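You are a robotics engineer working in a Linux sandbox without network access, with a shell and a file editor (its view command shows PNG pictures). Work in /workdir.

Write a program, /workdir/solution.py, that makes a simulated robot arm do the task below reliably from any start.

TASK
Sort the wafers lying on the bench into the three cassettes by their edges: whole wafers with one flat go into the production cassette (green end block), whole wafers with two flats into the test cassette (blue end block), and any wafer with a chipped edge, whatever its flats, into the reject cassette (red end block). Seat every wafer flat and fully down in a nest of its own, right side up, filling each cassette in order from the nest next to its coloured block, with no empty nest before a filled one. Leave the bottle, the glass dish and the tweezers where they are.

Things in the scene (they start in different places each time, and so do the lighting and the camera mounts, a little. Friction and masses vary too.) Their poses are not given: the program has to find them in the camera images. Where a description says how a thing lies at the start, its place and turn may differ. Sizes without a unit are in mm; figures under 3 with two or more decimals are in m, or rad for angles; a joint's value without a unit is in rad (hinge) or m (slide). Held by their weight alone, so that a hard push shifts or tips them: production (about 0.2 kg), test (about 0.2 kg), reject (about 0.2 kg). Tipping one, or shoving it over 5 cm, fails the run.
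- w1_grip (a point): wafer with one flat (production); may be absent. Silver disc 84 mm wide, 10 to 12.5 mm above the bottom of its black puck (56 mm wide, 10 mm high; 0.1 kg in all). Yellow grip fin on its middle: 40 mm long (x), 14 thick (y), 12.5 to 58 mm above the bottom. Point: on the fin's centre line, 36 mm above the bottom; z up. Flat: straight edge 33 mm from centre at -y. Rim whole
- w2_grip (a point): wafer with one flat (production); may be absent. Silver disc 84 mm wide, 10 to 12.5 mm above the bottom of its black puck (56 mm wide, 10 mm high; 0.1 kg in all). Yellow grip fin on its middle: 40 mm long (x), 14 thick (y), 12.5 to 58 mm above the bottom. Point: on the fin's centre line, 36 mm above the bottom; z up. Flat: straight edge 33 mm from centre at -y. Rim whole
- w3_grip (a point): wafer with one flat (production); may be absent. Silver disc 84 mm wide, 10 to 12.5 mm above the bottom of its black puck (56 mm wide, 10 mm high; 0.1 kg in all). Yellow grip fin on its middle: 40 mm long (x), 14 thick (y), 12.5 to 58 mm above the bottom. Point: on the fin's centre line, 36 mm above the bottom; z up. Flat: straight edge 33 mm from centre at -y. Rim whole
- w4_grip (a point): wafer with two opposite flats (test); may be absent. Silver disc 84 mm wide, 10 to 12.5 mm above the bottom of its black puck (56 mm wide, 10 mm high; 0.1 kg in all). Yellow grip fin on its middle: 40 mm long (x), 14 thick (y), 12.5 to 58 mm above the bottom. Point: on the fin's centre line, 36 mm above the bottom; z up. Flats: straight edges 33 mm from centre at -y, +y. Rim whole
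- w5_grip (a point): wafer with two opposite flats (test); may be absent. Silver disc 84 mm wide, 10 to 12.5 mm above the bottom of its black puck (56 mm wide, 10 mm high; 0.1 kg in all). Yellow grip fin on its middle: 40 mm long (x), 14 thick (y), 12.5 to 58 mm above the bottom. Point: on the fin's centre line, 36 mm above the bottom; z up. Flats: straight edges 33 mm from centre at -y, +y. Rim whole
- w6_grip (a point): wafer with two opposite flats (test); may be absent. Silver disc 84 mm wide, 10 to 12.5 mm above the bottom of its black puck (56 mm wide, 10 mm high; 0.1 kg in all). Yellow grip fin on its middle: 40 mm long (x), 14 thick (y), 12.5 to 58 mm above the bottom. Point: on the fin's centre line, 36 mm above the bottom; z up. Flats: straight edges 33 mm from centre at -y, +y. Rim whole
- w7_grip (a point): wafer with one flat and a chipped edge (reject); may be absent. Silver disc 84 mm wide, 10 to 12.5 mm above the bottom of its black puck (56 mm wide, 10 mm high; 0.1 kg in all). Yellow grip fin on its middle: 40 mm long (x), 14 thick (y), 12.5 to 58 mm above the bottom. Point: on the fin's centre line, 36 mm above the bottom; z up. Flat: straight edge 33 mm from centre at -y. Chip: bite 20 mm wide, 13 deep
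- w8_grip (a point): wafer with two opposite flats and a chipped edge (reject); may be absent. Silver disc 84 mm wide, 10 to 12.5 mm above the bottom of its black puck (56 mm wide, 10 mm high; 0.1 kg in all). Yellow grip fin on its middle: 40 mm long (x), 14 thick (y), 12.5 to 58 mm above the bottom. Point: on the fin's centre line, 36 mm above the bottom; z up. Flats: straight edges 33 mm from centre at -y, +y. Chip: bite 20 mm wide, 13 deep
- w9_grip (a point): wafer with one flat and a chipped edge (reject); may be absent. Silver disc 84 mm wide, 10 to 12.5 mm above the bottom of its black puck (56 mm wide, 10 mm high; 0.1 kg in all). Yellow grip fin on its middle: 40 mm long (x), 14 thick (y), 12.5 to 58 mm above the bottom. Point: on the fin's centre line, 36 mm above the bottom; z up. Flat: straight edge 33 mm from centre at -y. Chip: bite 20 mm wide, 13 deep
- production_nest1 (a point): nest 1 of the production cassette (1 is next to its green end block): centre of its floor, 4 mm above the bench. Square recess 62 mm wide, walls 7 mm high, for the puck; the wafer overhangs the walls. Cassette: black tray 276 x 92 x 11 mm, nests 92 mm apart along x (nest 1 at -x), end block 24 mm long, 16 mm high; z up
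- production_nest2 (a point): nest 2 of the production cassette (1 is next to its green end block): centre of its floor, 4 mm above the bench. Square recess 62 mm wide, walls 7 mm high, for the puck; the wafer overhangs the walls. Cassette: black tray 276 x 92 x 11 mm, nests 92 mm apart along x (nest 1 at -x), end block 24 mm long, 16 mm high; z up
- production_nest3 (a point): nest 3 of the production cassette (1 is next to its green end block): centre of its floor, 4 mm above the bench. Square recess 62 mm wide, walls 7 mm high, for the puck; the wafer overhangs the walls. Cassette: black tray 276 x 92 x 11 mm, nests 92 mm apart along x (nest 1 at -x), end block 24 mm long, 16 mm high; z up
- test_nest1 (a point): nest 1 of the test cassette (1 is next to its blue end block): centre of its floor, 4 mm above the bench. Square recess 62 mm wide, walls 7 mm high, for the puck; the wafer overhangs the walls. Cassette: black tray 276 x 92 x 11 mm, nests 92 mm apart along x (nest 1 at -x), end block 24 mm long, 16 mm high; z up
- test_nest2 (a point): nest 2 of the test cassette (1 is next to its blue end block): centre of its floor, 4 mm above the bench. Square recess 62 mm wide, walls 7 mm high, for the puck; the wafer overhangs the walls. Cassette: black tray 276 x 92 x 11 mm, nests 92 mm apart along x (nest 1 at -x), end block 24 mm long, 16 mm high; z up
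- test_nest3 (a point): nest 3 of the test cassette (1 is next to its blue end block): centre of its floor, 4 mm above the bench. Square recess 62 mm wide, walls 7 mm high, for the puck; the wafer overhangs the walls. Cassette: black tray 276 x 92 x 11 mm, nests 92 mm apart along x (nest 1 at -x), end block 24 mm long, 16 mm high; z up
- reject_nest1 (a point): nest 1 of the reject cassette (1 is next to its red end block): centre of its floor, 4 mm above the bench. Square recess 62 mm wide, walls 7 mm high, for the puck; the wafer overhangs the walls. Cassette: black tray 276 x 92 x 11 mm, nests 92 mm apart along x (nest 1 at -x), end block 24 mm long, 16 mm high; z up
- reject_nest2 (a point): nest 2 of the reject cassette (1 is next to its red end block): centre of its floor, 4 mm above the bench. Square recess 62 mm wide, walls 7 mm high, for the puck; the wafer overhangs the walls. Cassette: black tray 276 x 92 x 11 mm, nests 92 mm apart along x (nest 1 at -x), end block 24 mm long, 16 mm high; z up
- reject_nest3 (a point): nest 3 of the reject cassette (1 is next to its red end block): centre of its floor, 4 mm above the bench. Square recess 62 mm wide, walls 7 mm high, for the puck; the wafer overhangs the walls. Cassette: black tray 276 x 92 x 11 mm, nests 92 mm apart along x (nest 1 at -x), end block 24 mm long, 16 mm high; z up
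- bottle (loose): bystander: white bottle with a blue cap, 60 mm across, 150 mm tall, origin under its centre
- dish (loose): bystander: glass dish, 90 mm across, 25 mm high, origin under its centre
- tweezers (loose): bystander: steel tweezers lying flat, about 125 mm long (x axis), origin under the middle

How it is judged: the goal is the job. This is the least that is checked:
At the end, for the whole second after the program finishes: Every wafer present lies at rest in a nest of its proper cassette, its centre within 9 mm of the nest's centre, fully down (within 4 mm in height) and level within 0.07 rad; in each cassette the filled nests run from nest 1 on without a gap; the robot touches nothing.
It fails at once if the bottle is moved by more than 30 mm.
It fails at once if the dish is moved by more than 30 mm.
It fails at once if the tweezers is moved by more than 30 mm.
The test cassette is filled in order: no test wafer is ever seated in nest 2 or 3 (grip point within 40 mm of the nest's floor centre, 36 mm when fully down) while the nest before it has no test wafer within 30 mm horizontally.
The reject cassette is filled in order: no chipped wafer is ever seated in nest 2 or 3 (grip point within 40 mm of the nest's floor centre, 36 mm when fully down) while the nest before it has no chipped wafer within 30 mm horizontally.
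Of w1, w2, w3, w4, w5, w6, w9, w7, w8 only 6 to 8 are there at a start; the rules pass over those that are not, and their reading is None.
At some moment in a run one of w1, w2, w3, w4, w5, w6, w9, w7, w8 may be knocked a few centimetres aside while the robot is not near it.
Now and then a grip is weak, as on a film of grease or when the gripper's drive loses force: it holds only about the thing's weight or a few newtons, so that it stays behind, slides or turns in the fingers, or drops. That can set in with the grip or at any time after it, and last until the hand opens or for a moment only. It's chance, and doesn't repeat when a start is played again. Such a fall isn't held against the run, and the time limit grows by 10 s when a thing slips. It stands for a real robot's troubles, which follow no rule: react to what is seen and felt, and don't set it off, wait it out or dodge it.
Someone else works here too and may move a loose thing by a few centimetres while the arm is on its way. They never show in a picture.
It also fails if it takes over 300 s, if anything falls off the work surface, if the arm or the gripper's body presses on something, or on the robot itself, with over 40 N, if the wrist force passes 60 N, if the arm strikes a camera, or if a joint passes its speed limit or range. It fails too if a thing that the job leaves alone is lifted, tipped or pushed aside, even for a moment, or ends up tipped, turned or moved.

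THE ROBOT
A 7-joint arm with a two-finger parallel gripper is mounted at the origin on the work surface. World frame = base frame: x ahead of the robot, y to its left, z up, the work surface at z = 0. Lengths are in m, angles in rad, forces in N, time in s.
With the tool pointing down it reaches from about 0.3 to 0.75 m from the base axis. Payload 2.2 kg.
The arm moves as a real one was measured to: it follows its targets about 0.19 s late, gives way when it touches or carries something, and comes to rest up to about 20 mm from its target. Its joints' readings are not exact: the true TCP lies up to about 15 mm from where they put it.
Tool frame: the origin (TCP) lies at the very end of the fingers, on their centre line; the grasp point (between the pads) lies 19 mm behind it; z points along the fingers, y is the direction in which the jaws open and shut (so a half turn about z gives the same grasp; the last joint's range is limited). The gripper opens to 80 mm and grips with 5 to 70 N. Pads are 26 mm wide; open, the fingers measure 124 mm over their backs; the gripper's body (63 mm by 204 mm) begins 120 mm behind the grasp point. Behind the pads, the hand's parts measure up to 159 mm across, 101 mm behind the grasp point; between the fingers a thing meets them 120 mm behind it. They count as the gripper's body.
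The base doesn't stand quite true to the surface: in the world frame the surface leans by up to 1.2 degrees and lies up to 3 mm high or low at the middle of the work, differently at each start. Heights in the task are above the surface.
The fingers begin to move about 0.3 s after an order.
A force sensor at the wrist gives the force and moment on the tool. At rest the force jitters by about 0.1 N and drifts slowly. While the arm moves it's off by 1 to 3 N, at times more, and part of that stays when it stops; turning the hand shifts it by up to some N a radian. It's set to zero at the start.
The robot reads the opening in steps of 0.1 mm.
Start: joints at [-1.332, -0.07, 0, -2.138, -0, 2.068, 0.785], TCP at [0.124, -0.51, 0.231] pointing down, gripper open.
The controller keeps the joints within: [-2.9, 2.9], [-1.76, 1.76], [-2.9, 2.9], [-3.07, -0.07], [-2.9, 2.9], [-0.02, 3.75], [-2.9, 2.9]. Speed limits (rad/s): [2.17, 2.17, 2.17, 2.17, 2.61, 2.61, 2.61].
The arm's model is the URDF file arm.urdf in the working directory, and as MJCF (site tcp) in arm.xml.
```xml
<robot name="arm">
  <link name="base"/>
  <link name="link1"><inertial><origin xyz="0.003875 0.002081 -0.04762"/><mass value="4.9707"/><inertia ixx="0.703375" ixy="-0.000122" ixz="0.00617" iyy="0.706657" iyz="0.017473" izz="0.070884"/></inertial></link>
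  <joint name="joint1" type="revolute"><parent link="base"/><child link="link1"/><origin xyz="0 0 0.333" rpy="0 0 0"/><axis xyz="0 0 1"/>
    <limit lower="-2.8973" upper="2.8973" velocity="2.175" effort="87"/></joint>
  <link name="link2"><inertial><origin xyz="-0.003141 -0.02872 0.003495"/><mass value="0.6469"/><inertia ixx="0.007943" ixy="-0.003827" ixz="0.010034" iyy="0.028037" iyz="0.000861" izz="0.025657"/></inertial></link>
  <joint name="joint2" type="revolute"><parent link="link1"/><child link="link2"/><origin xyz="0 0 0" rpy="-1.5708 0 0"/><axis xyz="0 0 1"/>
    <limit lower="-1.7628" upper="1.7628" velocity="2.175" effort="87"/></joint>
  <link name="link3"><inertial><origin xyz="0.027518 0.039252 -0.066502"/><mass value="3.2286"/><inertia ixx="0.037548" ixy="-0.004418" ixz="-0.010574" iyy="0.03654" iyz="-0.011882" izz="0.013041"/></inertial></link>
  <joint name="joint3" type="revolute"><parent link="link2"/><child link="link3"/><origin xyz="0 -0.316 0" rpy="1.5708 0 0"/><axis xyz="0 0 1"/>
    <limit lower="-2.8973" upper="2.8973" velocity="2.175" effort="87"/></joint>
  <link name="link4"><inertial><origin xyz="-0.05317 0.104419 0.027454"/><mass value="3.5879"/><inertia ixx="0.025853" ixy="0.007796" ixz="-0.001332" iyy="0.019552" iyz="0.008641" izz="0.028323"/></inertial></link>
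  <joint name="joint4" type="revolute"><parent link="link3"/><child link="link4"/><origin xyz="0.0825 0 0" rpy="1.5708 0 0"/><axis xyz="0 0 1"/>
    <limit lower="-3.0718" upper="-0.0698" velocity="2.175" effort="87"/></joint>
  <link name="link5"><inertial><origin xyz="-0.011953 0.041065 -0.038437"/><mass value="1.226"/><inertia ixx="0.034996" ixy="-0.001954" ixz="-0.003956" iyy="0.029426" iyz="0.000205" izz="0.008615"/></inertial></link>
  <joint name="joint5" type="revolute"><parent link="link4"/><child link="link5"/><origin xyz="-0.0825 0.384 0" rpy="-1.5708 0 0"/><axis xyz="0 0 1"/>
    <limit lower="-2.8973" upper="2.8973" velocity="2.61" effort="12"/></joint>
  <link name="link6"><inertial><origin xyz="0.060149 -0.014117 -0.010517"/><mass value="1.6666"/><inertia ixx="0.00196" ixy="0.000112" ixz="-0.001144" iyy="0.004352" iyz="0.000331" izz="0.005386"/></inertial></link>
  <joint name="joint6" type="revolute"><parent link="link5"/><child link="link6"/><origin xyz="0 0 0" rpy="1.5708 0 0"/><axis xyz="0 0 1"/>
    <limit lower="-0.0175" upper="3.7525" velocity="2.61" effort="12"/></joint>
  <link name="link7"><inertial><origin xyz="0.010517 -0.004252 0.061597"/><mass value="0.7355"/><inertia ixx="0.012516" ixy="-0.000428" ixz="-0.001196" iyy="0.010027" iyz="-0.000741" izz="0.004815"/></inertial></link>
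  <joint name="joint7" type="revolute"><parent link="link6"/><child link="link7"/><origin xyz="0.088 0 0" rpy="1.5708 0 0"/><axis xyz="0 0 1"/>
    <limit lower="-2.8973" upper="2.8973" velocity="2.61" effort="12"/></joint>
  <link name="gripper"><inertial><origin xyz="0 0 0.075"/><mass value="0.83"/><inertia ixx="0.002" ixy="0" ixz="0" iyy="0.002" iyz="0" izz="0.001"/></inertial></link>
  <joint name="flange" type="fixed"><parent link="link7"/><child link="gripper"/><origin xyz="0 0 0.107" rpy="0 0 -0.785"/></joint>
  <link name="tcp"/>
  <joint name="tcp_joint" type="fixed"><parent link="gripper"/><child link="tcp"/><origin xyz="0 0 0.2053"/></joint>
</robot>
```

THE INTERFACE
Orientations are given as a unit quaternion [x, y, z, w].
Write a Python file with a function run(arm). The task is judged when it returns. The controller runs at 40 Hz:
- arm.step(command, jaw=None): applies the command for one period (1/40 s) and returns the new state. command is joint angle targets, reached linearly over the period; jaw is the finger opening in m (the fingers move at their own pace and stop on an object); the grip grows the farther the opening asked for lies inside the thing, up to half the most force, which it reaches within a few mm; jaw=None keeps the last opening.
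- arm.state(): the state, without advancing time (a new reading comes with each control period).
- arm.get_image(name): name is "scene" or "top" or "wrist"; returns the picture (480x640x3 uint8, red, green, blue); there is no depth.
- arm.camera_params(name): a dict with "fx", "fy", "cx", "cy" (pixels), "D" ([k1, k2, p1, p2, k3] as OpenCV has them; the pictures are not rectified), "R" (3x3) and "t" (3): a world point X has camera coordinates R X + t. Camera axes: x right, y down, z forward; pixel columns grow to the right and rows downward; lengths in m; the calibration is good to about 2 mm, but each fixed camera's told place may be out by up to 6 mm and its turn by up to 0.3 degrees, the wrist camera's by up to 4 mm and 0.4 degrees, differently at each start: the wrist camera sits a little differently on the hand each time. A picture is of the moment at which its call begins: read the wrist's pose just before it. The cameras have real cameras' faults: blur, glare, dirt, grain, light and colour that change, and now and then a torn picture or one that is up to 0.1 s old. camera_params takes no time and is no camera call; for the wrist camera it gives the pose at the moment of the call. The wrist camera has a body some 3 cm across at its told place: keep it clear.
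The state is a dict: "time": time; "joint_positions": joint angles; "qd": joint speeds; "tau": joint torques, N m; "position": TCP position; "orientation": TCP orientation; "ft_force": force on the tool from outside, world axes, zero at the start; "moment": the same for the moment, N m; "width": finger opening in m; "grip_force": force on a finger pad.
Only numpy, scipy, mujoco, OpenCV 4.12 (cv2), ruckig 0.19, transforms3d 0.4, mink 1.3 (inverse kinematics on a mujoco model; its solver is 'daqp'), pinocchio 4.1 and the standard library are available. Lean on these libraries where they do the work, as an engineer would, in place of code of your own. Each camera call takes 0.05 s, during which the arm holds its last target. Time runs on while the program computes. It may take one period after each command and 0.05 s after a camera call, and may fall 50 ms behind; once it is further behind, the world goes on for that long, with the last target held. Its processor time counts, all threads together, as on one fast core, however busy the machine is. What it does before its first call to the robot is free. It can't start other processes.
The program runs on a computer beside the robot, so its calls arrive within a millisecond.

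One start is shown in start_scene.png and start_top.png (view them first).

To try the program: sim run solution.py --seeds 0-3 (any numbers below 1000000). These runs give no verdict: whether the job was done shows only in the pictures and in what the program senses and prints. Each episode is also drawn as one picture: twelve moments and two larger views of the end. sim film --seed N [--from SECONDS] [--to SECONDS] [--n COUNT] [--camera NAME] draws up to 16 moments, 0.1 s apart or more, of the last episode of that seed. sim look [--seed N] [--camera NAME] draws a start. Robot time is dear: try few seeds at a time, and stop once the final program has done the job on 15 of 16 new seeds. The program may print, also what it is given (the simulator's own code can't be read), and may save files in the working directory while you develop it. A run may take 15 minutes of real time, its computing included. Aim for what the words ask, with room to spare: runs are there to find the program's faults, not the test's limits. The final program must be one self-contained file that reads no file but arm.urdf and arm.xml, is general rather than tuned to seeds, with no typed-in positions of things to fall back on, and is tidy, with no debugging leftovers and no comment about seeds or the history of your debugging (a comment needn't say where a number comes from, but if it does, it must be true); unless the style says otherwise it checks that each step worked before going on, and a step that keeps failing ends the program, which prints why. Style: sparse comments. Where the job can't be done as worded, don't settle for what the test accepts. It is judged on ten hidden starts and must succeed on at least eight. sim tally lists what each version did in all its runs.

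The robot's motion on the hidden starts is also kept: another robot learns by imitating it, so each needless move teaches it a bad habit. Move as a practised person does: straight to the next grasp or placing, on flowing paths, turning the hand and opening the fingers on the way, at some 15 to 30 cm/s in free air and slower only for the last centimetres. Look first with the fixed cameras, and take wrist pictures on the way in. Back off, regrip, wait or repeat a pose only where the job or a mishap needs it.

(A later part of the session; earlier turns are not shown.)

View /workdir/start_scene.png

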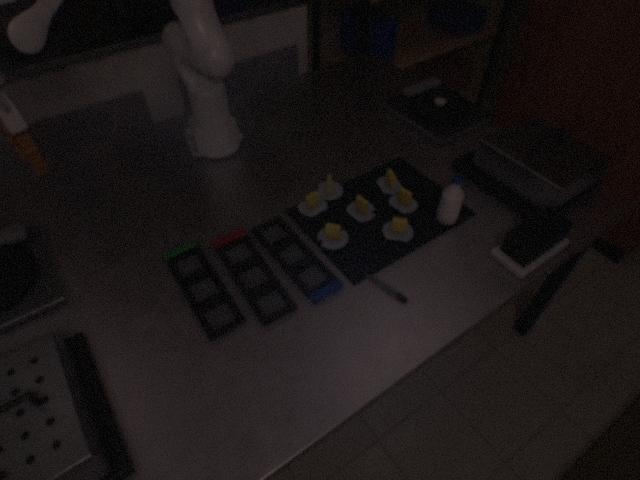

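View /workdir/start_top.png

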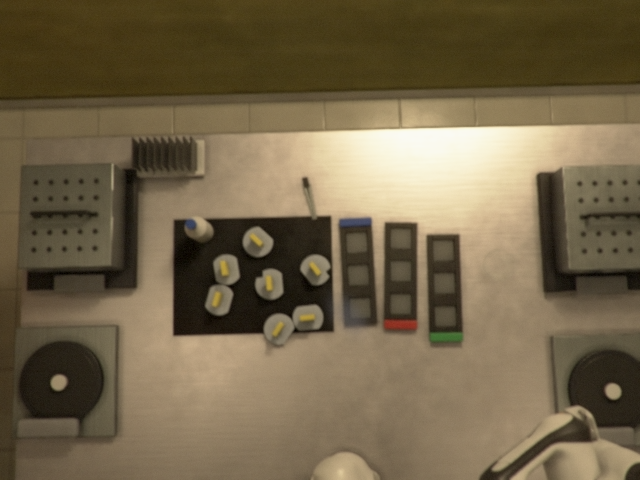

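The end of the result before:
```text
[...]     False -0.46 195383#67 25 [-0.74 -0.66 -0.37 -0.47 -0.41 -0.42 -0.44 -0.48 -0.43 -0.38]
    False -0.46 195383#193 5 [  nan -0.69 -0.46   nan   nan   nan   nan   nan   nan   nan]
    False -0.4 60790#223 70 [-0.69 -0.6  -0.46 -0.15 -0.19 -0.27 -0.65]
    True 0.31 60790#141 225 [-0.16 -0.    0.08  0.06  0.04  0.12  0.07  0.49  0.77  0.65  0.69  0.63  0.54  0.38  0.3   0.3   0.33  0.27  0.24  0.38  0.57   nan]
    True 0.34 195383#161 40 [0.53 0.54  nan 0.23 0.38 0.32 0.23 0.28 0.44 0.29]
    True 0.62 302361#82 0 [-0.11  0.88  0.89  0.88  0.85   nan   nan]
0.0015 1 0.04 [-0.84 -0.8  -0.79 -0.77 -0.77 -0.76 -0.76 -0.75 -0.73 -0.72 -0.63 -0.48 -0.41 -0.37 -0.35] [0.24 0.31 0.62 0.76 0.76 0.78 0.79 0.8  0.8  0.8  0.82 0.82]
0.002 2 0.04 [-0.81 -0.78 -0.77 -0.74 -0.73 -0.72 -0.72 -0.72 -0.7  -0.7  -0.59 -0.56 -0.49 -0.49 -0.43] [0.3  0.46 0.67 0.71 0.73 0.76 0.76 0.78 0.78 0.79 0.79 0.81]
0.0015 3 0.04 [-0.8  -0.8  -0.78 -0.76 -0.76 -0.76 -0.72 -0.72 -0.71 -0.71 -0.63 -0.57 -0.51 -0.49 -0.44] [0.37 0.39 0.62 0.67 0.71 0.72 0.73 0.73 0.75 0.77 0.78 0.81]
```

```bash
cd /workdir; python3 show.py 302361 12:27; cat > t5.py <<'E'
from t3 import *
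for f,v in tops():
    if '302361' in f:
        rgb=balanced(v);C=[find_cassette(v,rgb,c,v.hidden) for c in range(3)];print(f[-3:],*[c and (str(np.round(c.p[:2]*1e3))+'%.1f'%np.degrees(yaw_of(c.R))) for c in C],find_bottle(v,rgb,None))
E
python3 t5.py; python3 show.py 302361 15 16 17 18 19 97
```

View /workdir/m.png

```text
12 4.53 H 0.90 [-0.38  2.55 26.1 ] [ 0.01 -0.  ] w 12.1 g 35 None None far 395.1 above -4.1
13 4.90 H 0.89 [-0.4   2.49 26.38] [ 0.01 -0.  ] w 12.0 g 35 None None far 393.4 above 6.0
14 5.28 H 0.90 [-0.36  2.46 26.51] [ 0.01 -0.  ] w 12.0 g 35 None None far 378.0 above 72.8
15 5.65 H 0.88 [-0.32  2.41 26.65] [ 0.01 -0.  ] w 12.0 g 35 None None far 290.5 above 86.7
16 6.03 H 0.88 [-0.34  2.38 26.74] [ 0.01 -0.01] w 12.0 g 35 None None far 194.7 above 85.3
17 6.22 H 0.84 [-0.33  2.37 26.84] [ 0.01 -0.01] w 12.0 g 35 [ 541.24 -307.48   11.96] [0.02 1.22] 2.6 met 0.81 8.77 far 142.9 above 85.9
18 6.42 H 0.88 [-0.34  2.34 27.01] [ 0.01 -0.01] w 12.0 g 35 [ 539.61 -308.29   11.49] [0.02 1.37] 2.6 met 0.81 7.19 far 101.7 above 83.0
19 6.62 H 0.86 [-0.35  2.33 27.05] [ 0.01 -0.01] w 12.0 g 35 [ 538.16 -308.88   10.75] [0.05 1.37] 2.6 met 0.83 5.72 far 53.1 above 83.1
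20 6.83 H 0.88 [-0.31  2.31 27.19] [ 0.01 -0.01] w 12.0 g 35 [ 537.05 -308.79   10.7 ] [0.04 1.35] 2.7 met 0.95 2.71 far 15.8 above 82.3
21 7.03 H 0.89 [-0.31  2.3  27.28] [ 0.   -0.01] w 12.0 g 35 [ 536.73 -308.49   10.82] [-0.    1.32] 2.8 met 0.96 0.23 far 4.7 above 63.3
22 7.22 H 0.91 [-0.34  2.3  27.34] [ 0.01 -0.01] w 12.0 g 35 [ 536.64 -308.28   10.57] [-0.02  1.3 ] 2.8 met 0.96 0.3 far 6.5 above 33.8
l#2 [573. -50.]-2.6 [ 557. -289.]1.5 [ 570. -163.]-177.9 [0.67 0.4 ]
#11 None [ 557. -289.]1.5 [ 570. -163.]-177.7 [0.67 0.4 ]
#25 [573. -50.]-2.7 None [ 570. -163.]-177.8 [0.67 0.4 ]
#36 None [ 538. -299.]1.5 [ 570. -163.]-177.7 [0.67 0.4 ]
#48 [450. 305.]-90.7 [ 538. -301.]1.5 None [0.67 0.4 ]
#60 [573. -50.]-2.5 [ 538. -299.]1.5 [ 570. -163.]-177.8 [0.67 0.4 ]
#74 None [ 538. -300.]2.0 None [0.67 0.4 ]
#85 [573. -50.]-2.5 [ 538. -299.]1.4 [ 570. -163.]-177.9 [0.67 0.4 ]
#97 [450. 305.]-90.7 [ 538. -299.]1.5 [ 570. -164.]-177.9 [0.67 0.4 ]
```

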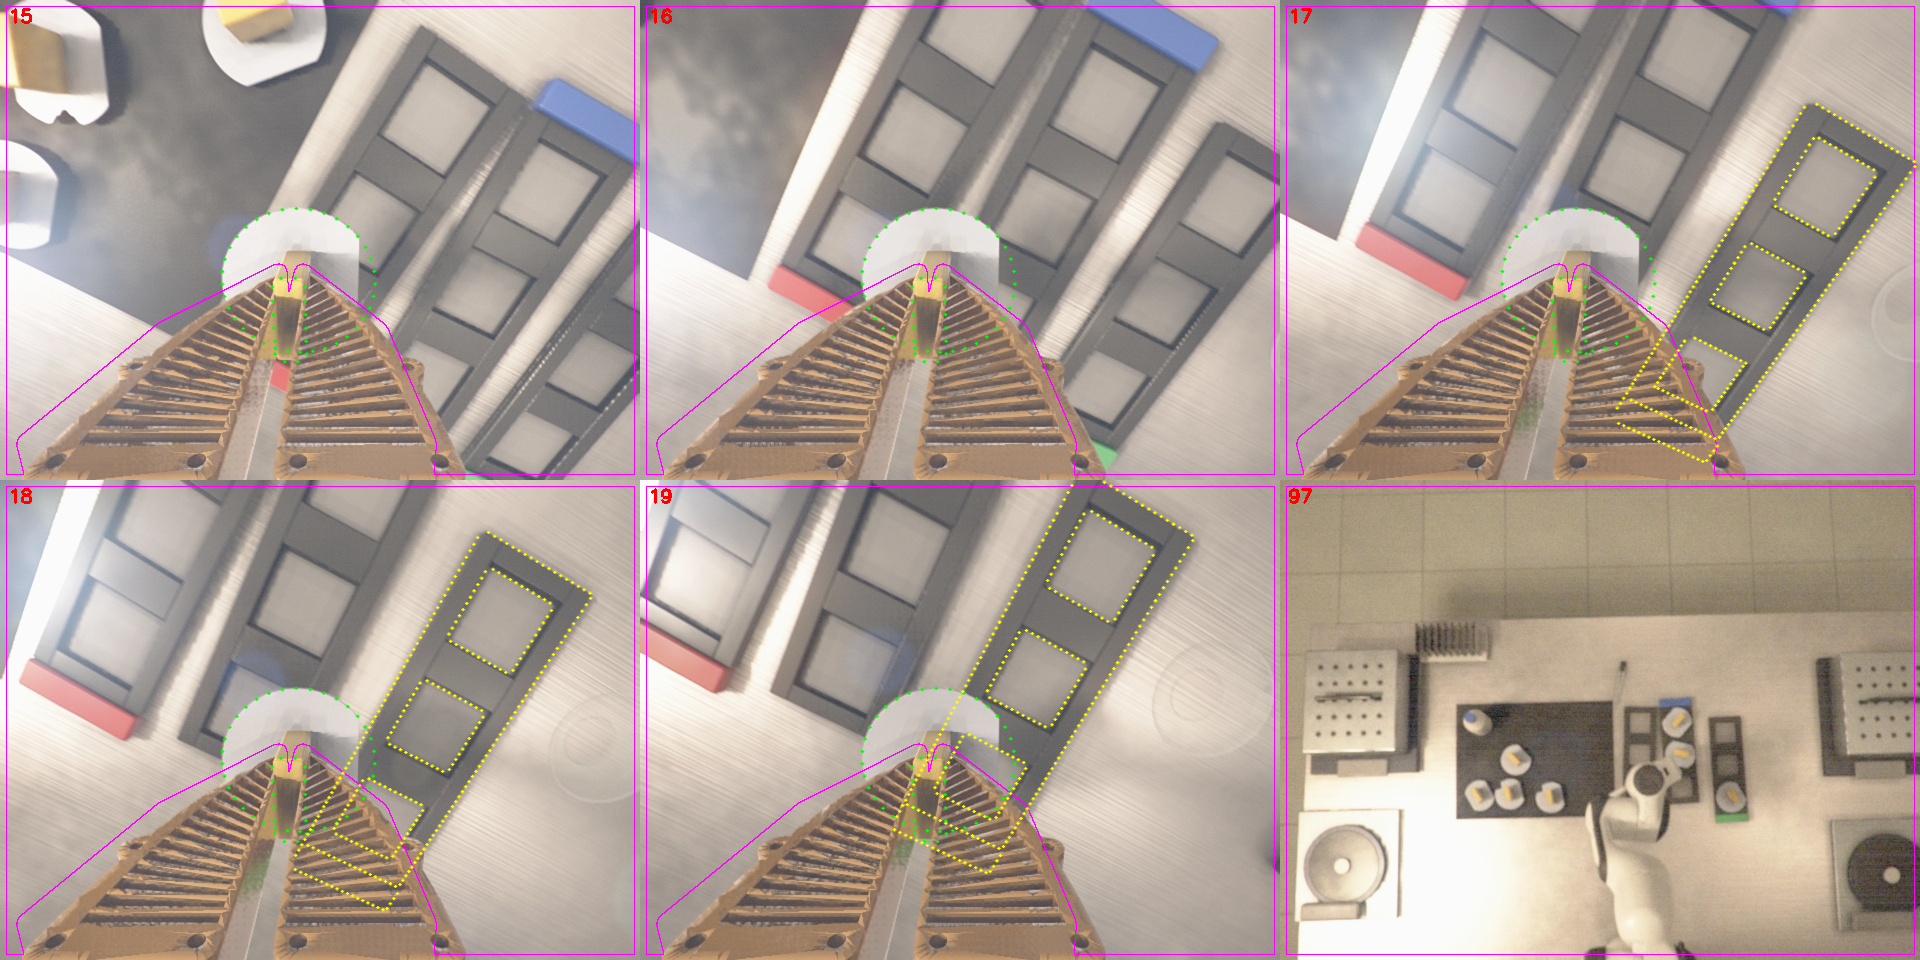

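```bash
cd /workdir; python3 - <<'E'
from ed import *
edit('b_const.py',("CRUISE = 0.115","CRUISE = 0.115\nREACH = (0.25, 0.775)"))
edit('d_motion.py',
("""        self.glide.inp.target_position = [xy[0], xy[1], yaw, *lean]""","""        radius = np.hypot(xy[0], xy[1])
        self.glide.inp.target_position = [*xy[:2] * np.clip(radius, *REACH) / radius, yaw, *lean]"""),
("""min_distance_from_limits=0.08)]""","""min_distance_from_limits=0.08),
                       mink.VelocityLimit(model, {f"joint{i}": 1.4 if i < 7 else 2.0 for i in range(1, 8)})]"""),
('"daqp", 1e-6','"daqp", 1e-4'),("near + 0.095 * ring, far + 0.085 * ring","near + 0.12 * ring, far + 0.11 * ring"))
edit('e_vision.py',
("np.arange(-reach - 4, reach + 5)","np.arange(-reach - 6, reach + 7)"),("colour[:, 4:-4, 0] + 40","colour[:, 6:-6, 0] + 40"),
("self.slope = slope[:, 3:-3]","self.slope = slope[:, 5:-5]"),("slope[:, 3:-3] - (slope[:, :-6] + slope[:, 6:]) / 2","slope[:, 5:-5] - (slope[:, :-10] + slope[:, 10:]) / 2"),
("""    drift = moving * np.r_[view.velocity + view.spin * np.cross(UP, start.p - view.tcp), view.spin * UP]
    spread = prior.cov + np.outer(drift, drift) * 0.05 ** 2
""","""    spread = prior.cov + moving * view.smear(start.p)
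"""),
('''the share met.

    A picture may be a little old; its age is a seventh unknown.
    """''','''the share met."""'''),
("""    def shows(self""",'''    def smear(self, point):
        """Covariance of a thing's apparent pose that comes from the picture's unknown age."""
        drift = 0.035 * np.r_[self.velocity + self.spin * np.cross(UP, point - self.tcp), self.spin * UP]
        return np.outer(drift, drift)

    def shows(self'''),
("for reach in (6, 4, 3):","for reach in (7, 4, 3):"),
("""    met = strength * (np.abs(offsets - scan.jacobian @ delta) < 1.5)
    return updated, pose, met.sum() / max""","""    scan = Scan(view, hidden, pose, edges._replace(polarity=np.maximum(edges.polarity, 0)), 3)
    offsets, strength = scan.offsets()
    return updated, pose, strength[np.abs(offsets) < 1.8].sum() / max"""),
("half - 0.003, int(half / 0.0025))","half - 0.003, int(half / 0.0025), min(joined, 0))"),
("< 0.92 and view","< 0.85 and view"),
("""    found = [f for f in blobs(view, rgb, np.minimum(r, g) - b, 11, 0.12, 0.052)
             if 0.025 < f.length < 0.058 and 0.009 < f.width < 0.03 and f.light[1] > 0.5 and f.light[0] > f.light[2]]
    strongest = max((f.contrast for f in found), default=0)
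    return [f for f in found if f.contrast > max(0.16, 0.35 * strongest)]
""","""    return [f for f in blobs(view, rgb, np.minimum(r, g) - b, 11, 0.12, 0.052)
            if 0.029 < f.length < 0.056 and 0.009 < f.width < 0.03 and np.hypot(*f.xy) < REACH[1] + 0.02
            and f.contrast > 0.21 and f.light[1] > 0.5 and f.light[0] > 0.85 * f.light[2]]
"""),
("def find_cassette(view, rgb, channel, hidden):","def find_cassette(view, rgb, channel, hidden, before):"),
("0.01 < b.width < 0.04]","0.01 < b.width < 0.04\n              and (not before or apart(b.xy, before([-TRAY_X, 0, 0])) < 0.09)]"),
("return pose if met > 0.4 else None","return pose if met > (0.6 if before else 0.45) else None"),
("EVERY_FIN, EVERY_FLAT,","FINE_RIM = turned(line([RADIUS, 0, DISC_TOP], [1, 0, 0], 0.0009, 2), ANGLES)\nEVERY_FIN, EVERY_FLAT,"),
("0.008 * rot_z(a)[:, 0], rot_z(a)[:, 1], 0.005, 5)","0.009 * rot_z(a)[:, 0], rot_z(a)[:, 1], 0.0055, 8)"),
("[0, side, 0], 0.02, 10)","[0, side, 0], 0.021, 12)"),
("""        return np.max(self.bite / (self.looks + 0.5))""","""        return np.max(self.bite / (self.looks + 0.4), where=self.looks > 0, initial=-1)"""),
("self.chip_score > 0.25","self.chip_score > 0"),("self.chip_score > 0.4","self.chip_score > 0.3"),
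("""        rim = ~(CUT[-1] * (self.flat[-1] > 0) | CUT[1] * (self.flat[1] > 0))
        return min(map(abs, self.flat.values())) > 0.8 and self.chip_score < 0.12 and self.looks[rim].min() > 0.3""",
"""        return min(map(abs, self.flat.values())) > 0.7 and self.chip_score < -0.22 and self.looks.all()"""),
("""def fins_near_hand(""",'''def tray_matches(view, hidden, pose, edges, span=0.05, cell=0.002):
    """How well a cassette's edges fit the picture for every horizontal shift within the span."""
    corner = np.array([-TRAY_X - BLOCK_LENGTH, -TRAY_Y, (FLOOR + TRAY_TOP) / 2])
    col, row = np.rint((edges.points - corner)[:, :2] / cell).astype(int).T
    template = np.zeros((row.max() + 1, col.max() + 1, 2), np.float32)
    template[row, col] = -edges.polarity[:, None] * edges.out[:, :2]

    n = round(span / cell)
    plane = view.R @ np.c_[cell * pose.R[:, :2], pose(corner - [span, span, 0]) - view.eye]
    size = (template.shape[1] + 2 * n, template.shape[0] + 2 * n)
    pixels = cv2.initUndistortRectifyMap(view.K, view.D * [1, 1, 1, 1, 0], np.linalg.inv(plane), np.eye(3), size, cv2.CV_32FC2)[0]
    light = np.log(sample(view.colour, pixels)[..., 0] + 40)
    slope = np.dstack([cv2.Sobel(light, -1, 1, 0), cv2.Sobel(light, -1, 0, 1)])
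    slope *= (sample(hidden, pixels) == 0)[..., None] / np.sqrt(np.sum(slope ** 2, axis=2, keepdims=True) + 0.4 ** 2)
    steps = np.arange(-n, n + 1) * cell
    shifts = np.dstack(np.meshgrid(steps, steps)).reshape(-1, 2) @ pose.R[:, :2].T
    return shifts, cv2.matchTemplate(slope, template, cv2.TM_CCORR).ravel()


def colour_steps(view, hidden, pose, edges):
    """The relative change of colour across each edge point; nan where it is hidden."""
    pixels = view.project(pose(edges.points + np.array([-0.0017, 0.0017])[:, None, None] * edges.out))
    inner, outer = sample(view.colour, pixels) * [1, 2.5, 2.5]
    steps = (inner - outer) / ((inner[:, :1] + outer[:, :1]) / 2 + 40)
    return np.where(sample(hidden, pixels).any(axis=0)[:, None], np.nan, steps)


def fins_near_hand('''))
between('e_vision.py',"    def inspect(","class Hold",'''    def inspect(self, view, hidden, pose):
        """Weighs a round rim against a flat on each side, and against a bite at each angle.

        The steps are averaged with their signs along short stretches, so the bench's grain cancels.
        """
        def versus(a, b):
            return (a - b) / (a + b + 0.04)

        weight = 1 / (1 + 4 * np.linalg.norm(view.velocity[:2]))
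        steps = colour_steps(view, hidden, pose, FINE_RIM).reshape(len(ANGLES), -1, 3)
        rim = np.linalg.norm(seen_mean(np.hstack([np.roll(steps, k, axis=0) for k in range(-2, 3)]), 1, 4), axis=1)
        steps = colour_steps(view, hidden, pose, EVERY_BITE).reshape(len(ANGLES), 2, -1, 3)
        flanks = np.linalg.norm(seen_mean(steps, 2, 3), axis=2)
        bite = np.sqrt(np.where(np.isnan(flanks), flanks[:, ::-1] / 2, flanks).prod(axis=1))
        evidence = versus(np.where(np.isnan(bite) & (rim > 0.1), 0, bite), rim)
        for side in (-1, 1):
            steps = colour_steps(view, hidden, pose, FLATS[side]).reshape(3, -1, 3)
            flat = seen_mean(np.linalg.norm(seen_mean(steps, 1, 3), axis=1))
            round_ = seen_mean(rim[side * RIM.points[:, 1] > FLAT + 0.005], least=3)
            self.flat[side] += weight * float(np.nan_to_num(versus(flat, round_)))
        self.bite += weight * np.nan_to_num(evidence)
        self.looks += weight * ~np.isnan(evidence)


''')
edit('e_vision.py',("""    @property
    def chip_score(self):
""","""    @property
    def round_rim(self):
        return ~maximum_filter1d(CUT[-1] * (self.flat[-1] > 0) | CUT[1] * (self.flat[1] > 0), 3, mode="wrap")

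    @property
    def chip_score(self):
"""),("where=self.looks > 0,","where=self.round_rim & (self.looks > 0),"),("self.looks.all()","self.looks[self.round_rim].all()"))
between('e_vision.py',"    def locate(","    def doubt(",'''    def locate(self, view, rgb):
        """Updates the pose as the top camera has it, unless the arm is in the way."""
        ends = np.array([[-TRAY_X - BLOCK_LENGTH, 0, 0], [0, 0, 0], [TRAY_X, 0, 0]])
        if self.overhead and not all(map(view.shows, self.overhead(ends))):
            return
        hidden = hide_wafers(view, self.seated(self.overhead), margin=1)
        pose = find_cassette(view, rgb, self.channel, hidden, self.overhead)
        if pose and (not self.overhead or np.abs(pose(ends) - self.overhead(ends)).max() > 0.006):
            self.overhead, self.shifted = pose, True

    def expect(self, offset):
        """Starts a new approach."""
        if self.shifted:
            self.pose = Pose(self.overhead.p + offset, self.overhead.R)
        self.last_view, self.shifted = None, False

''')
between('e_vision.py',"        span = min(0.028","        pose, apparent, met = refine(view, hide_wafers",'''        bare = [min((apart(p, self.nest(i)) for i in range(3) if self.wafers[i]), default=1) > RADIUS for p in edges.points]
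        shifts, match = tray_matches(view, hide_wafers(view, others), prior, only(edges, bare))
        spread = (prior.cov + view.smear(prior.p))[:2, :2] + 0.002 ** 2 * np.eye(2)
        surprise = np.sum(shifts[:, :2] @ np.linalg.inv(spread) * shifts[:, :2], axis=1)
        best = np.argmax(match - np.minimum(surprise, 16))
        start = Pose(prior.p + shifts[best], prior.R)
        if surprise[best] > 16:  # someone has moved it
            prior = Pose(start.p, prior.R, prior.cov + prior.doubted(0.01, 0, 0, 0.02).cov)
''')
edit('e_vision.py',("        self.misses = 0\n","        self.misses, self.shifted = 0, False\n"))
edit('f_job.py',("""                cassette.pose = None
""","""                cassette.shifted = True
"""),
("""        if way < 0.012 or z + 0.25 * max(0, robot.lift.inp.current_velocity[0]) > cruise - 0.03:
""","""        clear = z + 0.25 * max(0, robot.lift.inp.current_velocity[0]) > cruise - 0.03
        if clear or way < 0.005 or way < 0.04 and z > lowest - 0.004:
"""))
E
sed -i 's/  for G in (0,.5,1):/  for G in (.5,):/; s/\[.005,-.005,0\]/[*np.random.uniform(-.025,.025,2),np.random.uniform(-.008,.008)]/' rep.py; OMP_NUM_THREADS=1 python3 rep.py
```

```text
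#38 test       1 chip -0.77 flats [11.02 13.11] | hold d [-0.45  1.71  0.5 ] 0.78 | tray met 0.72 release [-0.68  0.11 -0.59] check [-0.67 -0.03 -0.56]
#67 production 1 chip -0.80 flats [-6.03  5.16] | hold d [-0.47  1.63  0.87] 0.76 | tray met 0.84 release [ 0.81 -0.29  1.41] check [ 0.4  -0.71  1.34]
#102 reject     1 chip 0.76 flats [ 10.15 -12.56] | hold d [0.53 1.57 0.95] 0.71 | tray met 0.50 release [ 1.14 -0.09  0.82] check [ 1.71 -0.62  1.48]
#141 reject     1 chip 0.36 flats [ 10.98 -11.35] | hold d [-0.44  1.36  0.34] 0.69 | tray met 0.74 release [ 0.4  -0.42 -0.9 ] check [ 0.31 -0.89 -0.99]
#167 reject     1 chip 0.66 flats [2.22 2.81] | hold d [-0.25  1.3   1.13] 0.84 | tray met 0.68 release [-3.61 -0.03 -0.77] check [-3.96 -0.81 -1.89]
#193 test       1 chip -0.55 flats [2.87 4.99] | hold d [-0.06  1.2   0.76] 0.68 | tray met 0.75 release [-0.75  0.34  0.43] check [-0.32  1.17  0.06]
#223 production 1 chip -0.39 flats [ 3.98 -2.71] | hold d [0.54 1.27 1.47] 0.79 | tray met 0.60 release [-0.09  0.11  0.99] check [ 0.21 -1.21  1.32]
#10 production 1 chip -0.54 flats [-4.88  4.55] | hold d [0.05 1.31 5.98] 0.74 | tray met 0.78 release [-1.93  2.09  3.42] check [-1.71  1.09  0.53]
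#36 reject     1 chip 0.78 flats [ 3.17 -3.99] | hold d [-0.5   1.19  1.25] 0.73 | tray met 0.69 release [ 0.82  0.31 -1.15] check [ 0.33  0.36 -1.28]
#67 test       0 chip -0.37 flats [7.27 7.15] | hold d [-0.47  1.22  0.99] 0.80 | tray met 0.25 release [ 0.1  -1.16 -0.31] check [ 0.04 -0.94 -0.68]
#100 production 0 chip -0.41 flats [ 4.77 -6.18] | hold d [-0.66  1.29  1.49] 0.72 | tray met 0.81 release [0.78 0.74 1.1 ] check [0.65 1.15 0.63]
#128 reject     1 chip 0.77 flats [2.8  3.39] | hold d [-0.12  1.33  0.24] 0.75 | tray met 0.73 release [ 0.65 -0.4  -0.18] check [-0.13 -0.66 -0.08]
#161 reject     1 chip 0.36 flats [ 3.69 -7.57] | hold d [-0.51  1.19  0.4 ] 0.76 | tray met 0.64 release [-3.66  0.85 -4.17] check [-3.48  0.34  0.7 ]
#193 test       0 chip -0.45 flats [5.67 7.21] | hold d [-0.21  1.2   0.46] 0.80 | tray met 0.79 release [-0.61 -0.42  0.24] check [-0.2  -1.51 -0.8 ]
#8 production 1 chip -0.74 flats [-3.53  3.3 ] | hold d [-0.27  2.28  1.84] 0.84 | tray met 0.82 release [ 0.53 -0.46 -0.23] check [ 0.18 -1.11  0.68]
#33 test       1 chip -0.73 flats [3.81 3.73] | hold d [0.11 2.21 3.89] 0.75 | tray met 0.78 release [-0.55  0.63 -1.49] check [0.18 0.73 1.66]
#57 test       1 chip -0.79 flats [4.18 4.3 ] | hold d [0.14 2.23 1.02] 0.88 | tray met 0.78 release [-0.01  0.41  0.01] check [0.24 1.26 0.73]
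#8 reject     1 chip 0.68 flats [2.42 3.29] | hold d [ 0.52 -0.65  0.98] 0.73 | tray met 0.82 release [2.64 0.17 1.88] check [ 3.16 -0.04  0.9 ]
#45 reject     1 chip 0.80 flats [-9.33  9.48] | hold d [-0.16 -0.74  0.64] 0.63 | tray met 0.66 release [ 0.98 -0.12 -1.17] check [ 0.27 -0.5   0.66]
#71 production 1 chip -0.75 flats [-4.35  3.81] | hold d [-0.43 -0.78  0.53] 0.82 | tray met 0.66 release [ 0.9  -0.83  1.9 ] check [ 1.29 -0.46 -0.01]
#98 test       1 chip -0.73 flats [2.88 3.83] | hold d [-0.08 -0.85  0.65] 0.74 | tray met 0.78 release [ 0.25  0.61 -0.65] check [ 0.45 -0.09  2.91]
#124 reject     1 chip 0.74 flats [-2.39  2.29] | hold d [-0.34 -0.9   0.76] 0.67 | tray met 0.35 release [ 1.04 13.79  6.03] check [ 0.9  17.42 -2.56]
0.5 [-0.23  1.28  0.91  0.33  0.11 -0.08  0.23 -0.28  0.58] [0.35 1.01 1.27 1.44 2.93 1.94 1.48 3.75 1.23]
```

```bash
cd /workdir; cat > t6.py <<'E'
from lib import *
from multiprocessing import Pool
def work(fn):
    d=pickle.load(open(fn,'rb'));fr=[];T=[];r=np.random.default_rng(0);txt=[];E=[]
    for t,n,a in d['extra']:
        if a[0]=='close':fr=[]
        if a[0]=='C' and a[4]: fr.append((n,a))
        if a[0]=='seat':
            V=[mkview(d['pics'][n]) for n,a in fr];runs=[]
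            for k in range(7):
                a=fr[0][1];c=Cassette(0);c.pose=Pose(a[4][0]+(k>0)*r.uniform(-1,1,3)*[.03,.03,.008],rot_z(yaw_of(a[4][1])+(k>0)*r.normal(0,.015)));idx=a[6];c.wafers=[Wafer(c.pose)]*idx+[None]*(3-idx);h=[]
                for v,(n,a) in zip(V,fr):
                    c.observe(v,[Pose(*a[1][:2])]);h.append((c.dbg[0],c.dbg[1],c.doubt(idx) if c.last_view else 0))
                runs.append((c.pose(c.nest(idx))*1e3,h))
            P=np.array([p for p,h in runs]);e=P-np.median(P,0);k=np.abs(e[:,:2]).max(1).argmax();E+=list(np.abs(e[:,:2]).max(1))
            if np.abs(e[k,:2]).max()>1:
                txt.append(f'{fn} {n} nest {idx} {np.abs(e[:,:2]).max(1)}')
                for (n,a),(p,m,s) in zip(fr,runs[k][1]): txt.append(f'    {n} {p(c.nest(idx))*1e3-np.median(P,0)} met {m:.2f} sd {s*1e3:.1f} far {a[7]*1e3:.0f}')
                for j in(0,len(V)//2,-1): p=runs[k][1][j][0];T.append(draw(V[j],[(p(tray_edges(p,V[j].eye).points),(0,255,255))],str(fr[j][0])))
    return T,txt,E
R=Pool(4).map(work,sorted(glob.glob('data/r_*.pkl')));print('\n'.join(sum([r[1] for r in R],[])));print(np.percentile(sum([r[2] for r in R],[]),[50,90,99]));T=sum([r[0] for r in R],[])
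if T: tile(T[:12],3)
E
OMP_NUM_THREADS=1 python3 t6.py
```

View /workdir/m.png

```text
data/r_116192.pkl 58 nest 1 [1.66 2.05 0.32 0.24 0.3  0.   0.35]
    49 [ 1.52  2.49 -0.27] met 0.75 sd 0.4 far 129
    50 [1.6  2.66 0.16] met 0.75 sd 0.3 far 130
    51 [1.73 2.55 0.44] met 0.73 sd 0.3 far 130
    52 [1.49 2.13 0.96] met 0.74 sd 0.4 far 130
    53 [ 3.83  0.64 -0.44] met 0.89 sd 1.2 far 114
    54 [ 0.7  -0.06 -1.19] met 0.73 sd 1.8 far 73
    55 [-1.35 -0.42 -0.16] met 0.78 sd 2.1 far 29
    56 [-1.93 -0.69 -0.45] met 0.67 sd 0.8 far 4
    57 [-0.18 -0.48  0.04] met 0.74 sd 0.3 far 1
    58 [-2.05 -0.02 -0.53] met 0.75 sd 0.2 far 1
data/r_116192.pkl 143 nest 2 [0.09 0.06 1.59 0.03 0.06 0.07 1.66]
    133 [ 1.2   3.12 -2.37] met 0.83 sd 7.7 far 149
    134 [ 1.68  1.79 -0.46] met 0.89 sd 6.2 far 91
    135 [ 0.19  0.42 -0.59] met 0.65 sd 4.6 far 37
    136 [-0.77 -0.61  0.11] met 0.57 sd 4.6 far 8
    137 [-0.45 -3.4   0.6 ] met 0.56 sd 4.6 far 1
    138 [-0.   -5.33  1.32] met 0.51 sd 4.6 far 8
    139 [-0.18 -2.64 -0.31] met 0.60 sd 0.0 far 6
    140 [ 0.16 -1.94  5.37] met 0.72 sd 0.4 far 4
    141 [ 0.2  -1.74  5.57] met 0.83 sd 0.5 far 4
    142 [ 0.29 -1.72  5.73] met 0.78 sd 0.2 far 1
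    143 [ 0.33 -1.65  5.8 ] met 0.80 sd 0.3 far 2
data/r_195383.pkl 177 nest 2 [0.1  0.08 3.62 3.63 0.   0.11 3.63]
    171 [3.27 1.9  0.11] met 0.79 sd 7.8 far 145
    172 [2.13 0.56 0.79] met 0.82 sd 6.2 far 87
    173 [ 0.65 -0.97  0.59] met 0.71 sd 4.5 far 35
    174 [ 3.25 -1.07  3.12] met 0.76 sd 0.9 far 6
    175 [ 3.47 -0.57  2.81] met 0.84 sd 0.3 far 2
    176 [ 3.56 -0.14  0.57] met 0.84 sd 0.4 far 3
    177 [ 3.73  0.06 -0.99] met 0.85 sd 0.3 far 2
data/r_302361.pkl 71 nest 1 [ 0.07 18.96  0.26  0.12  0.02  0.    2.82]
    66 [-1.52 -1.59 -8.67] met 0.32 sd 0.0 far 119
    67 [ -8.02  -0.58 -10.89] met 0.42 sd 0.0 far 68
    68 [-3.24 -2.07 -5.65] met 0.58 sd 0.0 far 24
    69 [-3.7  -1.08 -5.17] met 0.60 sd 0.0 far 5
    70 [-4.49 -1.   -5.35] met 0.59 sd 0.0 far 0
    71 [-4.39 -0.74 -4.48] met 0.58 sd 0.0 far 1
data/r_60790.pkl 157 nest 1 [2.64 0.02 0.27 0.05 2.66 2.64 0.04]
    150 [-29.18   3.    -0.53] met 0.57 sd 0.0 far 147
    151 [-0.12  2.08  2.04] met 0.89 sd 7.5 far 93
    152 [-1.93  0.44  0.49] met 0.93 sd 5.0 far 41
    153 [-2.62 -0.4  -0.23] met 0.93 sd 1.4 far 11
    154 [-2.72 -0.32 -0.78] met 0.95 sd 0.2 far 2
    155 [-2.61 -0.03 -0.79] met 0.97 sd 0.2 far 1
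    156 [-2.62  0.05 -0.68] met 0.97 sd 0.2 far 2
    157 [-2.67  0.08 -0.65] met 0.97 sd 0.2 far 1
[0.01 0.35 3.63]
```

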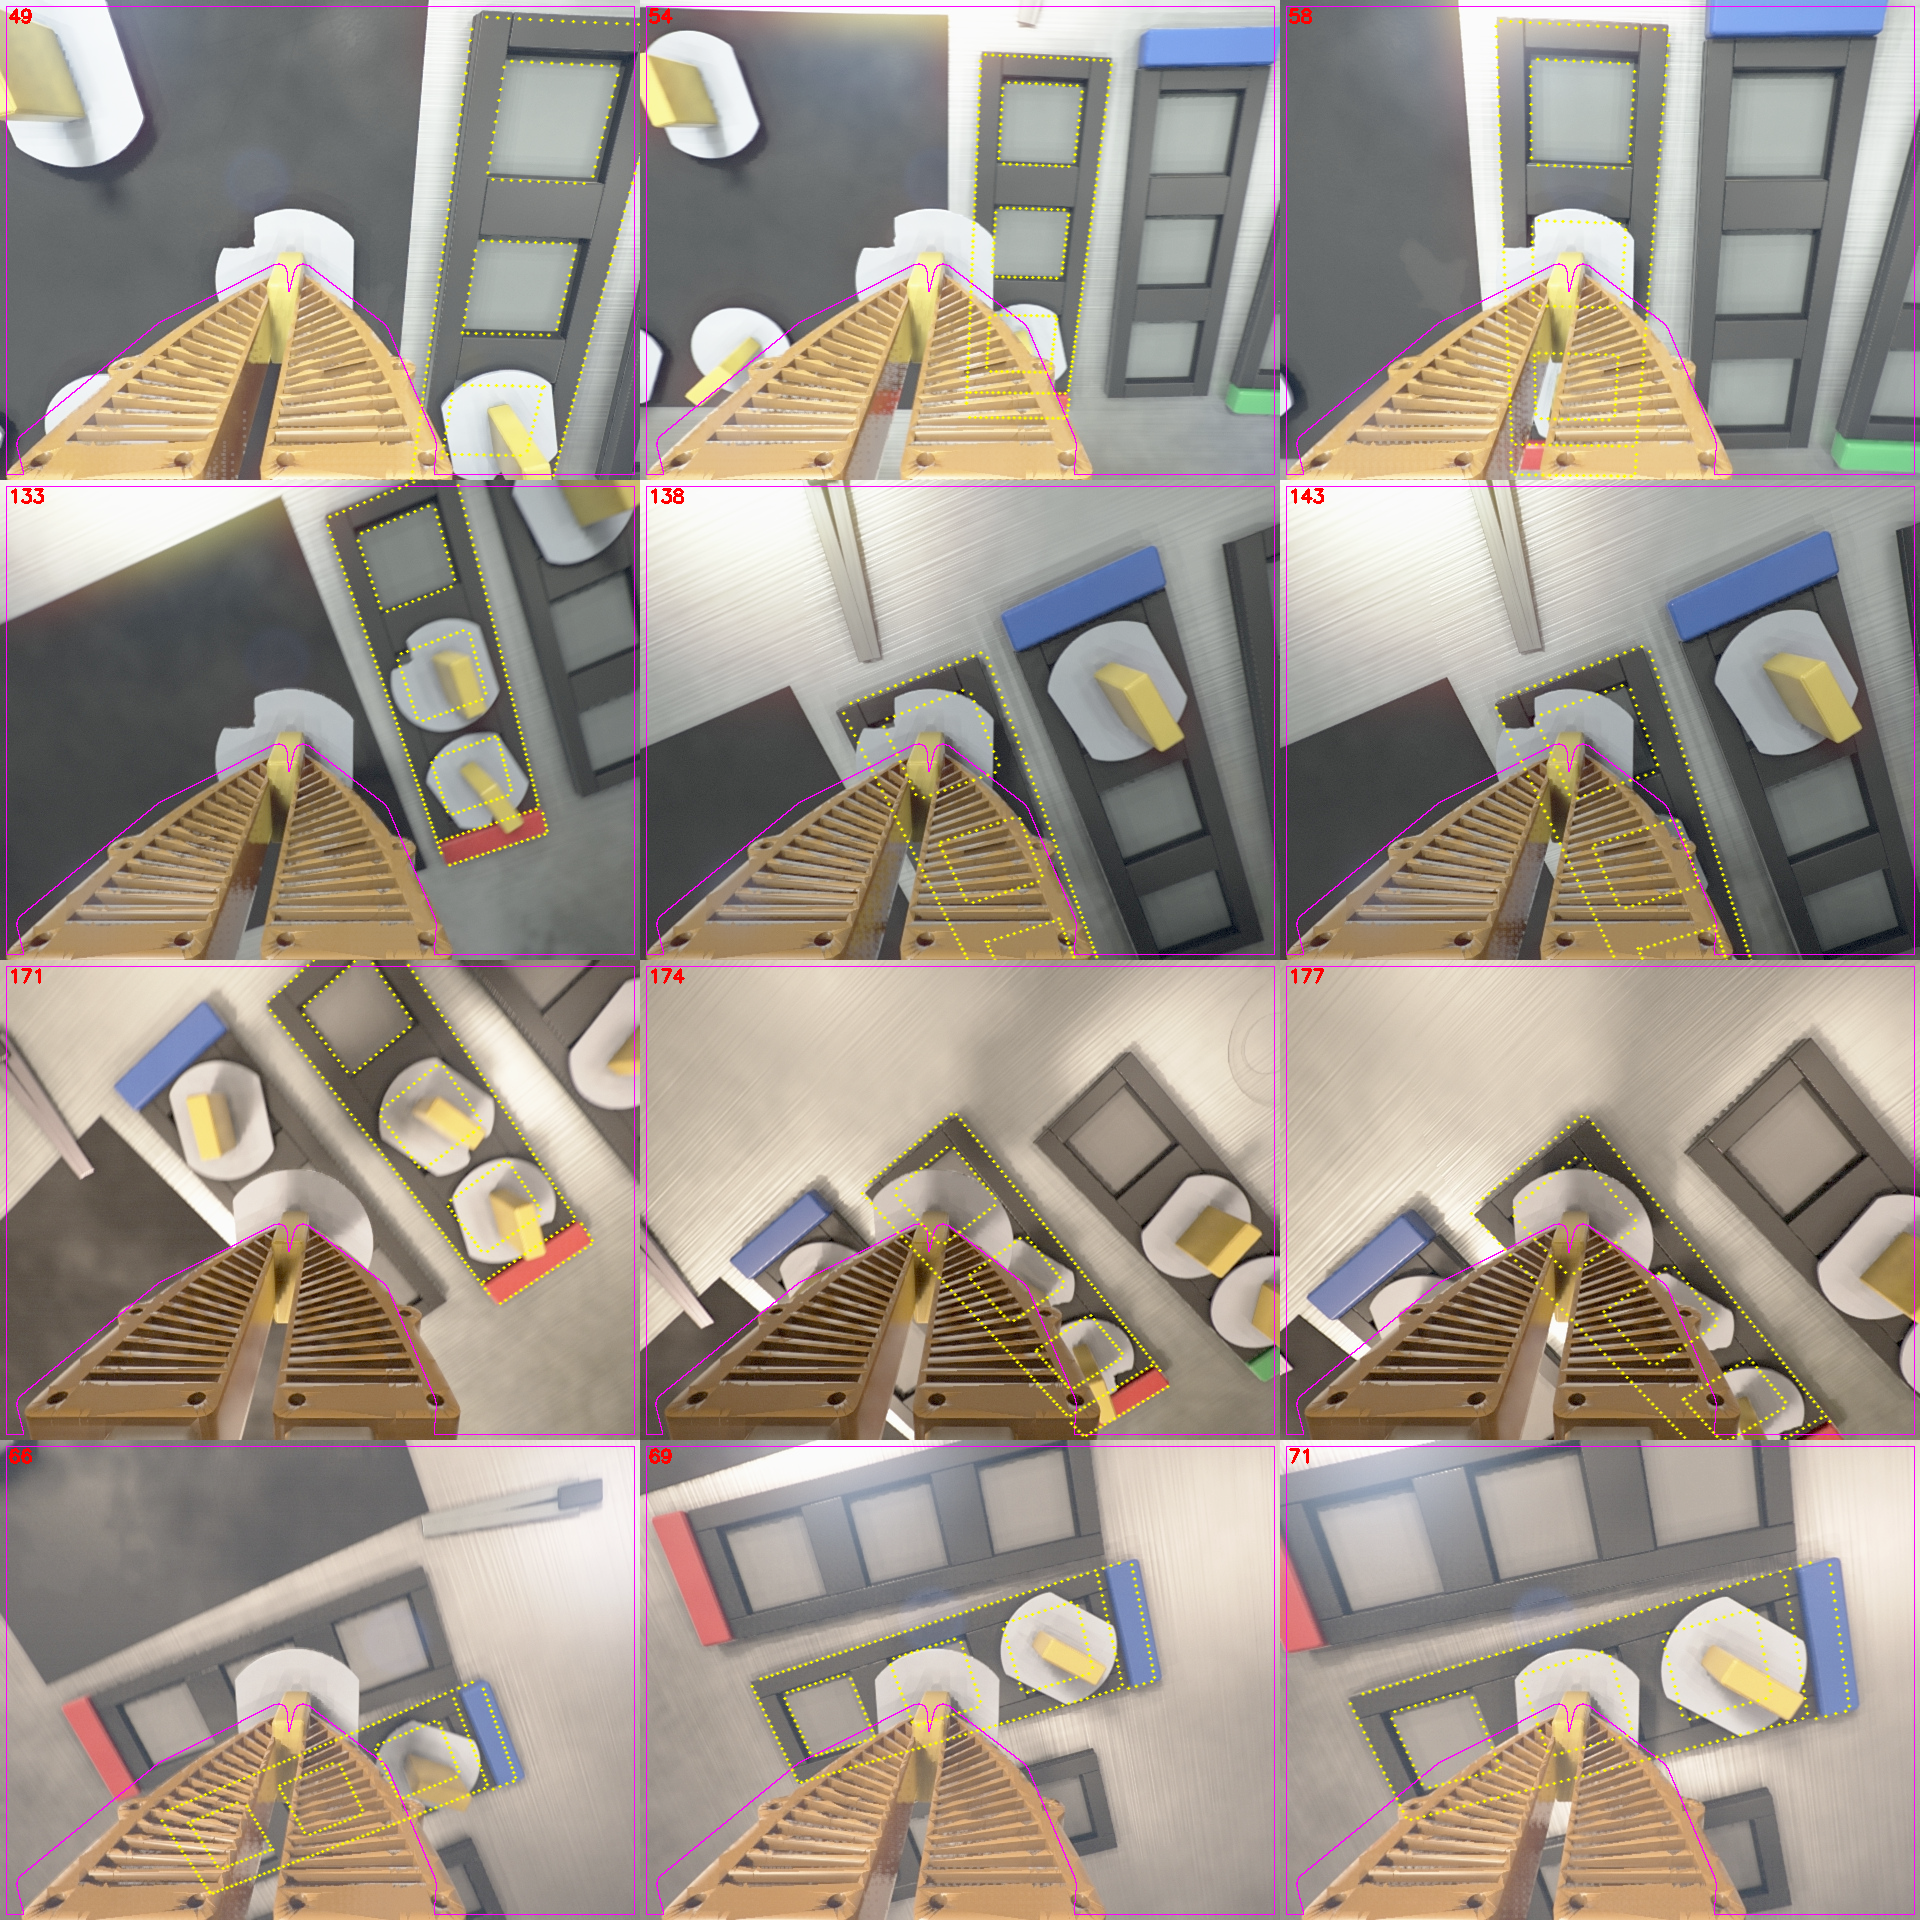

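```bash
cd /workdir; python3 - <<'E'
from ed import *
edit('e_vision.py',
("""        light = colour[:, 6:-6, 0] + 40
""","""        light, inside = colour[:, 6:-6, 0] + 40, colour[:, 3:-9, 0] + 40
"""),
("""        crisp = np.maximum(0, slope[:, 5""","""        # A dark thing ends at the first step up; a later one is the edge of its shadow.
        self.slope *= np.where(polarity < 0, np.minimum.accumulate(inside, axis=1) / inside, 1) ** 4
        crisp = np.maximum(0, slope[:, 5"""),
("""    strength = uniform_filter1d(scan.strength[scan.seen], 3, axis=1)
""","""    strength = scan.strength * np.sqrt(scan.slope / (scan.slope.max(axis=1, keepdims=True) + 1e-6))
    strength = uniform_filter1d(strength[scan.seen], 3, axis=1)
"""),
("np.sum(grid[:, :3] ** 2, axis=1) / span ** 2","np.sum(grid[:, :3] ** 2, axis=1) / 0.014 ** 2"),
("int(1.5 * span * scale) + 6","int((1.5 * span + 0.5 * max(heights)) * scale) + 6"),
("""        pose, apparent, met = refine(view, hide_wafers(view, others + self.seated(start)), prior, start, edges)
""","""        hidden = hide_wafers(view, others + self.seated(start))
        heights = np.linspace(-2, 2, 9) * np.sqrt((prior.cov + view.smear(prior.p))[2, 2])
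        start = search(view, hidden, start, only(edges, np.s_[::2]), 0.005, heights)
        pose, apparent, met = refine(view, hidden, prior, start, edges)
"""),("for reach in (7, 4, 3)","for reach in (6, 4, 3)"),("if met < 0.6 else","if met < 0.55 else"))
E
OMP_NUM_THREADS=1 python3 t6.py;  OMP_NUM_THREADS=1 python3 rep.py | cut -d'|' -f3
```

```text
data/r_116192.pkl 143 nest 2 [0.06 0.02 2.1  0.02 2.1  2.04 0.01]
    133 [-9.61  2.62 -3.47] met 0.67 sd 7.7 far 149
    134 [ 2.76  1.61 -1.83] met 0.89 sd 6.2 far 91
    135 [ 1.19  0.48 -1.67] met 0.63 sd 4.6 far 37
    136 [-0.2  -0.55 -1.15] met 0.59 sd 1.2 far 8
    137 [-0.16 -0.66  0.5 ] met 0.63 sd 0.5 far 1
    138 [-0.08 -2.46  5.32] met 0.65 sd 0.4 far 8
    139 [-0.49 -2.41 -0.  ] met 0.56 sd 0.6 far 6
    140 [-0.37 -2.2   0.05] met 0.48 sd 0.6 far 4
    141 [-0.17 -0.5  -0.15] met 0.54 sd 0.6 far 4
    142 [-0.1  -1.95 -0.14] met 0.50 sd 0.6 far 1
    143 [-0.01 -1.91 -0.13] met 0.53 sd 0.0 far 2
[0.01 0.08 2.06]
 tray met 0.72 release [-0.56  0.16 -0.  ] check [-0.51  0.2  -0.03]
 tray met 0.84 release [ 0.8  -0.26  1.44] check [ 0.37 -0.7   1.36]
 tray met 0.79 release [ 1.13 -0.09  0.8 ] check [ 1.7  -0.63  1.53]
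 tray met 0.81 release [ 0.38 -0.42 -0.94] check [ 0.31 -0.85 -1.06]
 tray met 0.89 release [ 1.09 -0.01 -0.25] check [ 0.67 -0.54  0.31]
 tray met 0.75 release [-0.71  0.27  0.49] check [-0.23  1.1   0.21]
 tray met 0.70 release [ 0.39 -0.29 -1.48] check [ 0.46 -1.33 -0.01]
 tray met 0.81 release [-2.02  1.3   3.77] check [-1.75  0.83  0.84]
 tray met 0.70 release [ 0.82  0.24 -0.24] check [0.21 0.16 0.27]
 tray met 0.42 release [ 0.11 -1.17 -0.22] check [ 0.02 -0.95 -0.44]
 tray met 0.82 release [0.36 0.67 1.23] check [0.34 1.1  0.77]
 tray met 0.73 release [ 0.64 -0.33 -0.05] check [-0.13 -0.59  0.02]
 tray met 0.70 release [-2.48  0.8  -4.64] check [-2.82  0.37  0.78]
 tray met 0.81 release [-0.58 -0.45  0.39] check [-0.18 -1.49 -0.77]
 tray met 0.82 release [ 0.57 -0.39  0.11] check [ 0.2  -1.04  0.9 ]
 tray met 0.78 release [-0.56  0.69 -1.2 ] check [0.21 0.75 2.1 ]
 tray met 0.40 release [-0.42  0.38 -0.08] check [-0.17  1.24  0.77]
 tray met 0.83 release [-0.7   0.08  1.08] check [0.08 0.03 1.36]
 tray met 0.78 release [ 0.71 -0.2  -0.23] check [ 0.24 -0.53  0.83]
 tray met 0.69 release [ 0.91 -1.02  2.01] check [ 1.26 -0.58  0.49]
 tray met 0.78 release [ 0.24  0.6  -0.51] check [ 0.45 -0.1   3.  ]
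 tray met 0.48 release [ 2.72 15.83  5.93] check [ 1.39 17.46 -2.5 ]
0.5 [-0.25  1.28  0.92  0.37  0.03 -0.03  0.21 -0.31  0.63] [0.34 1.01 1.28 1.08 3.34 1.95 0.93 3.75 1.11]
```

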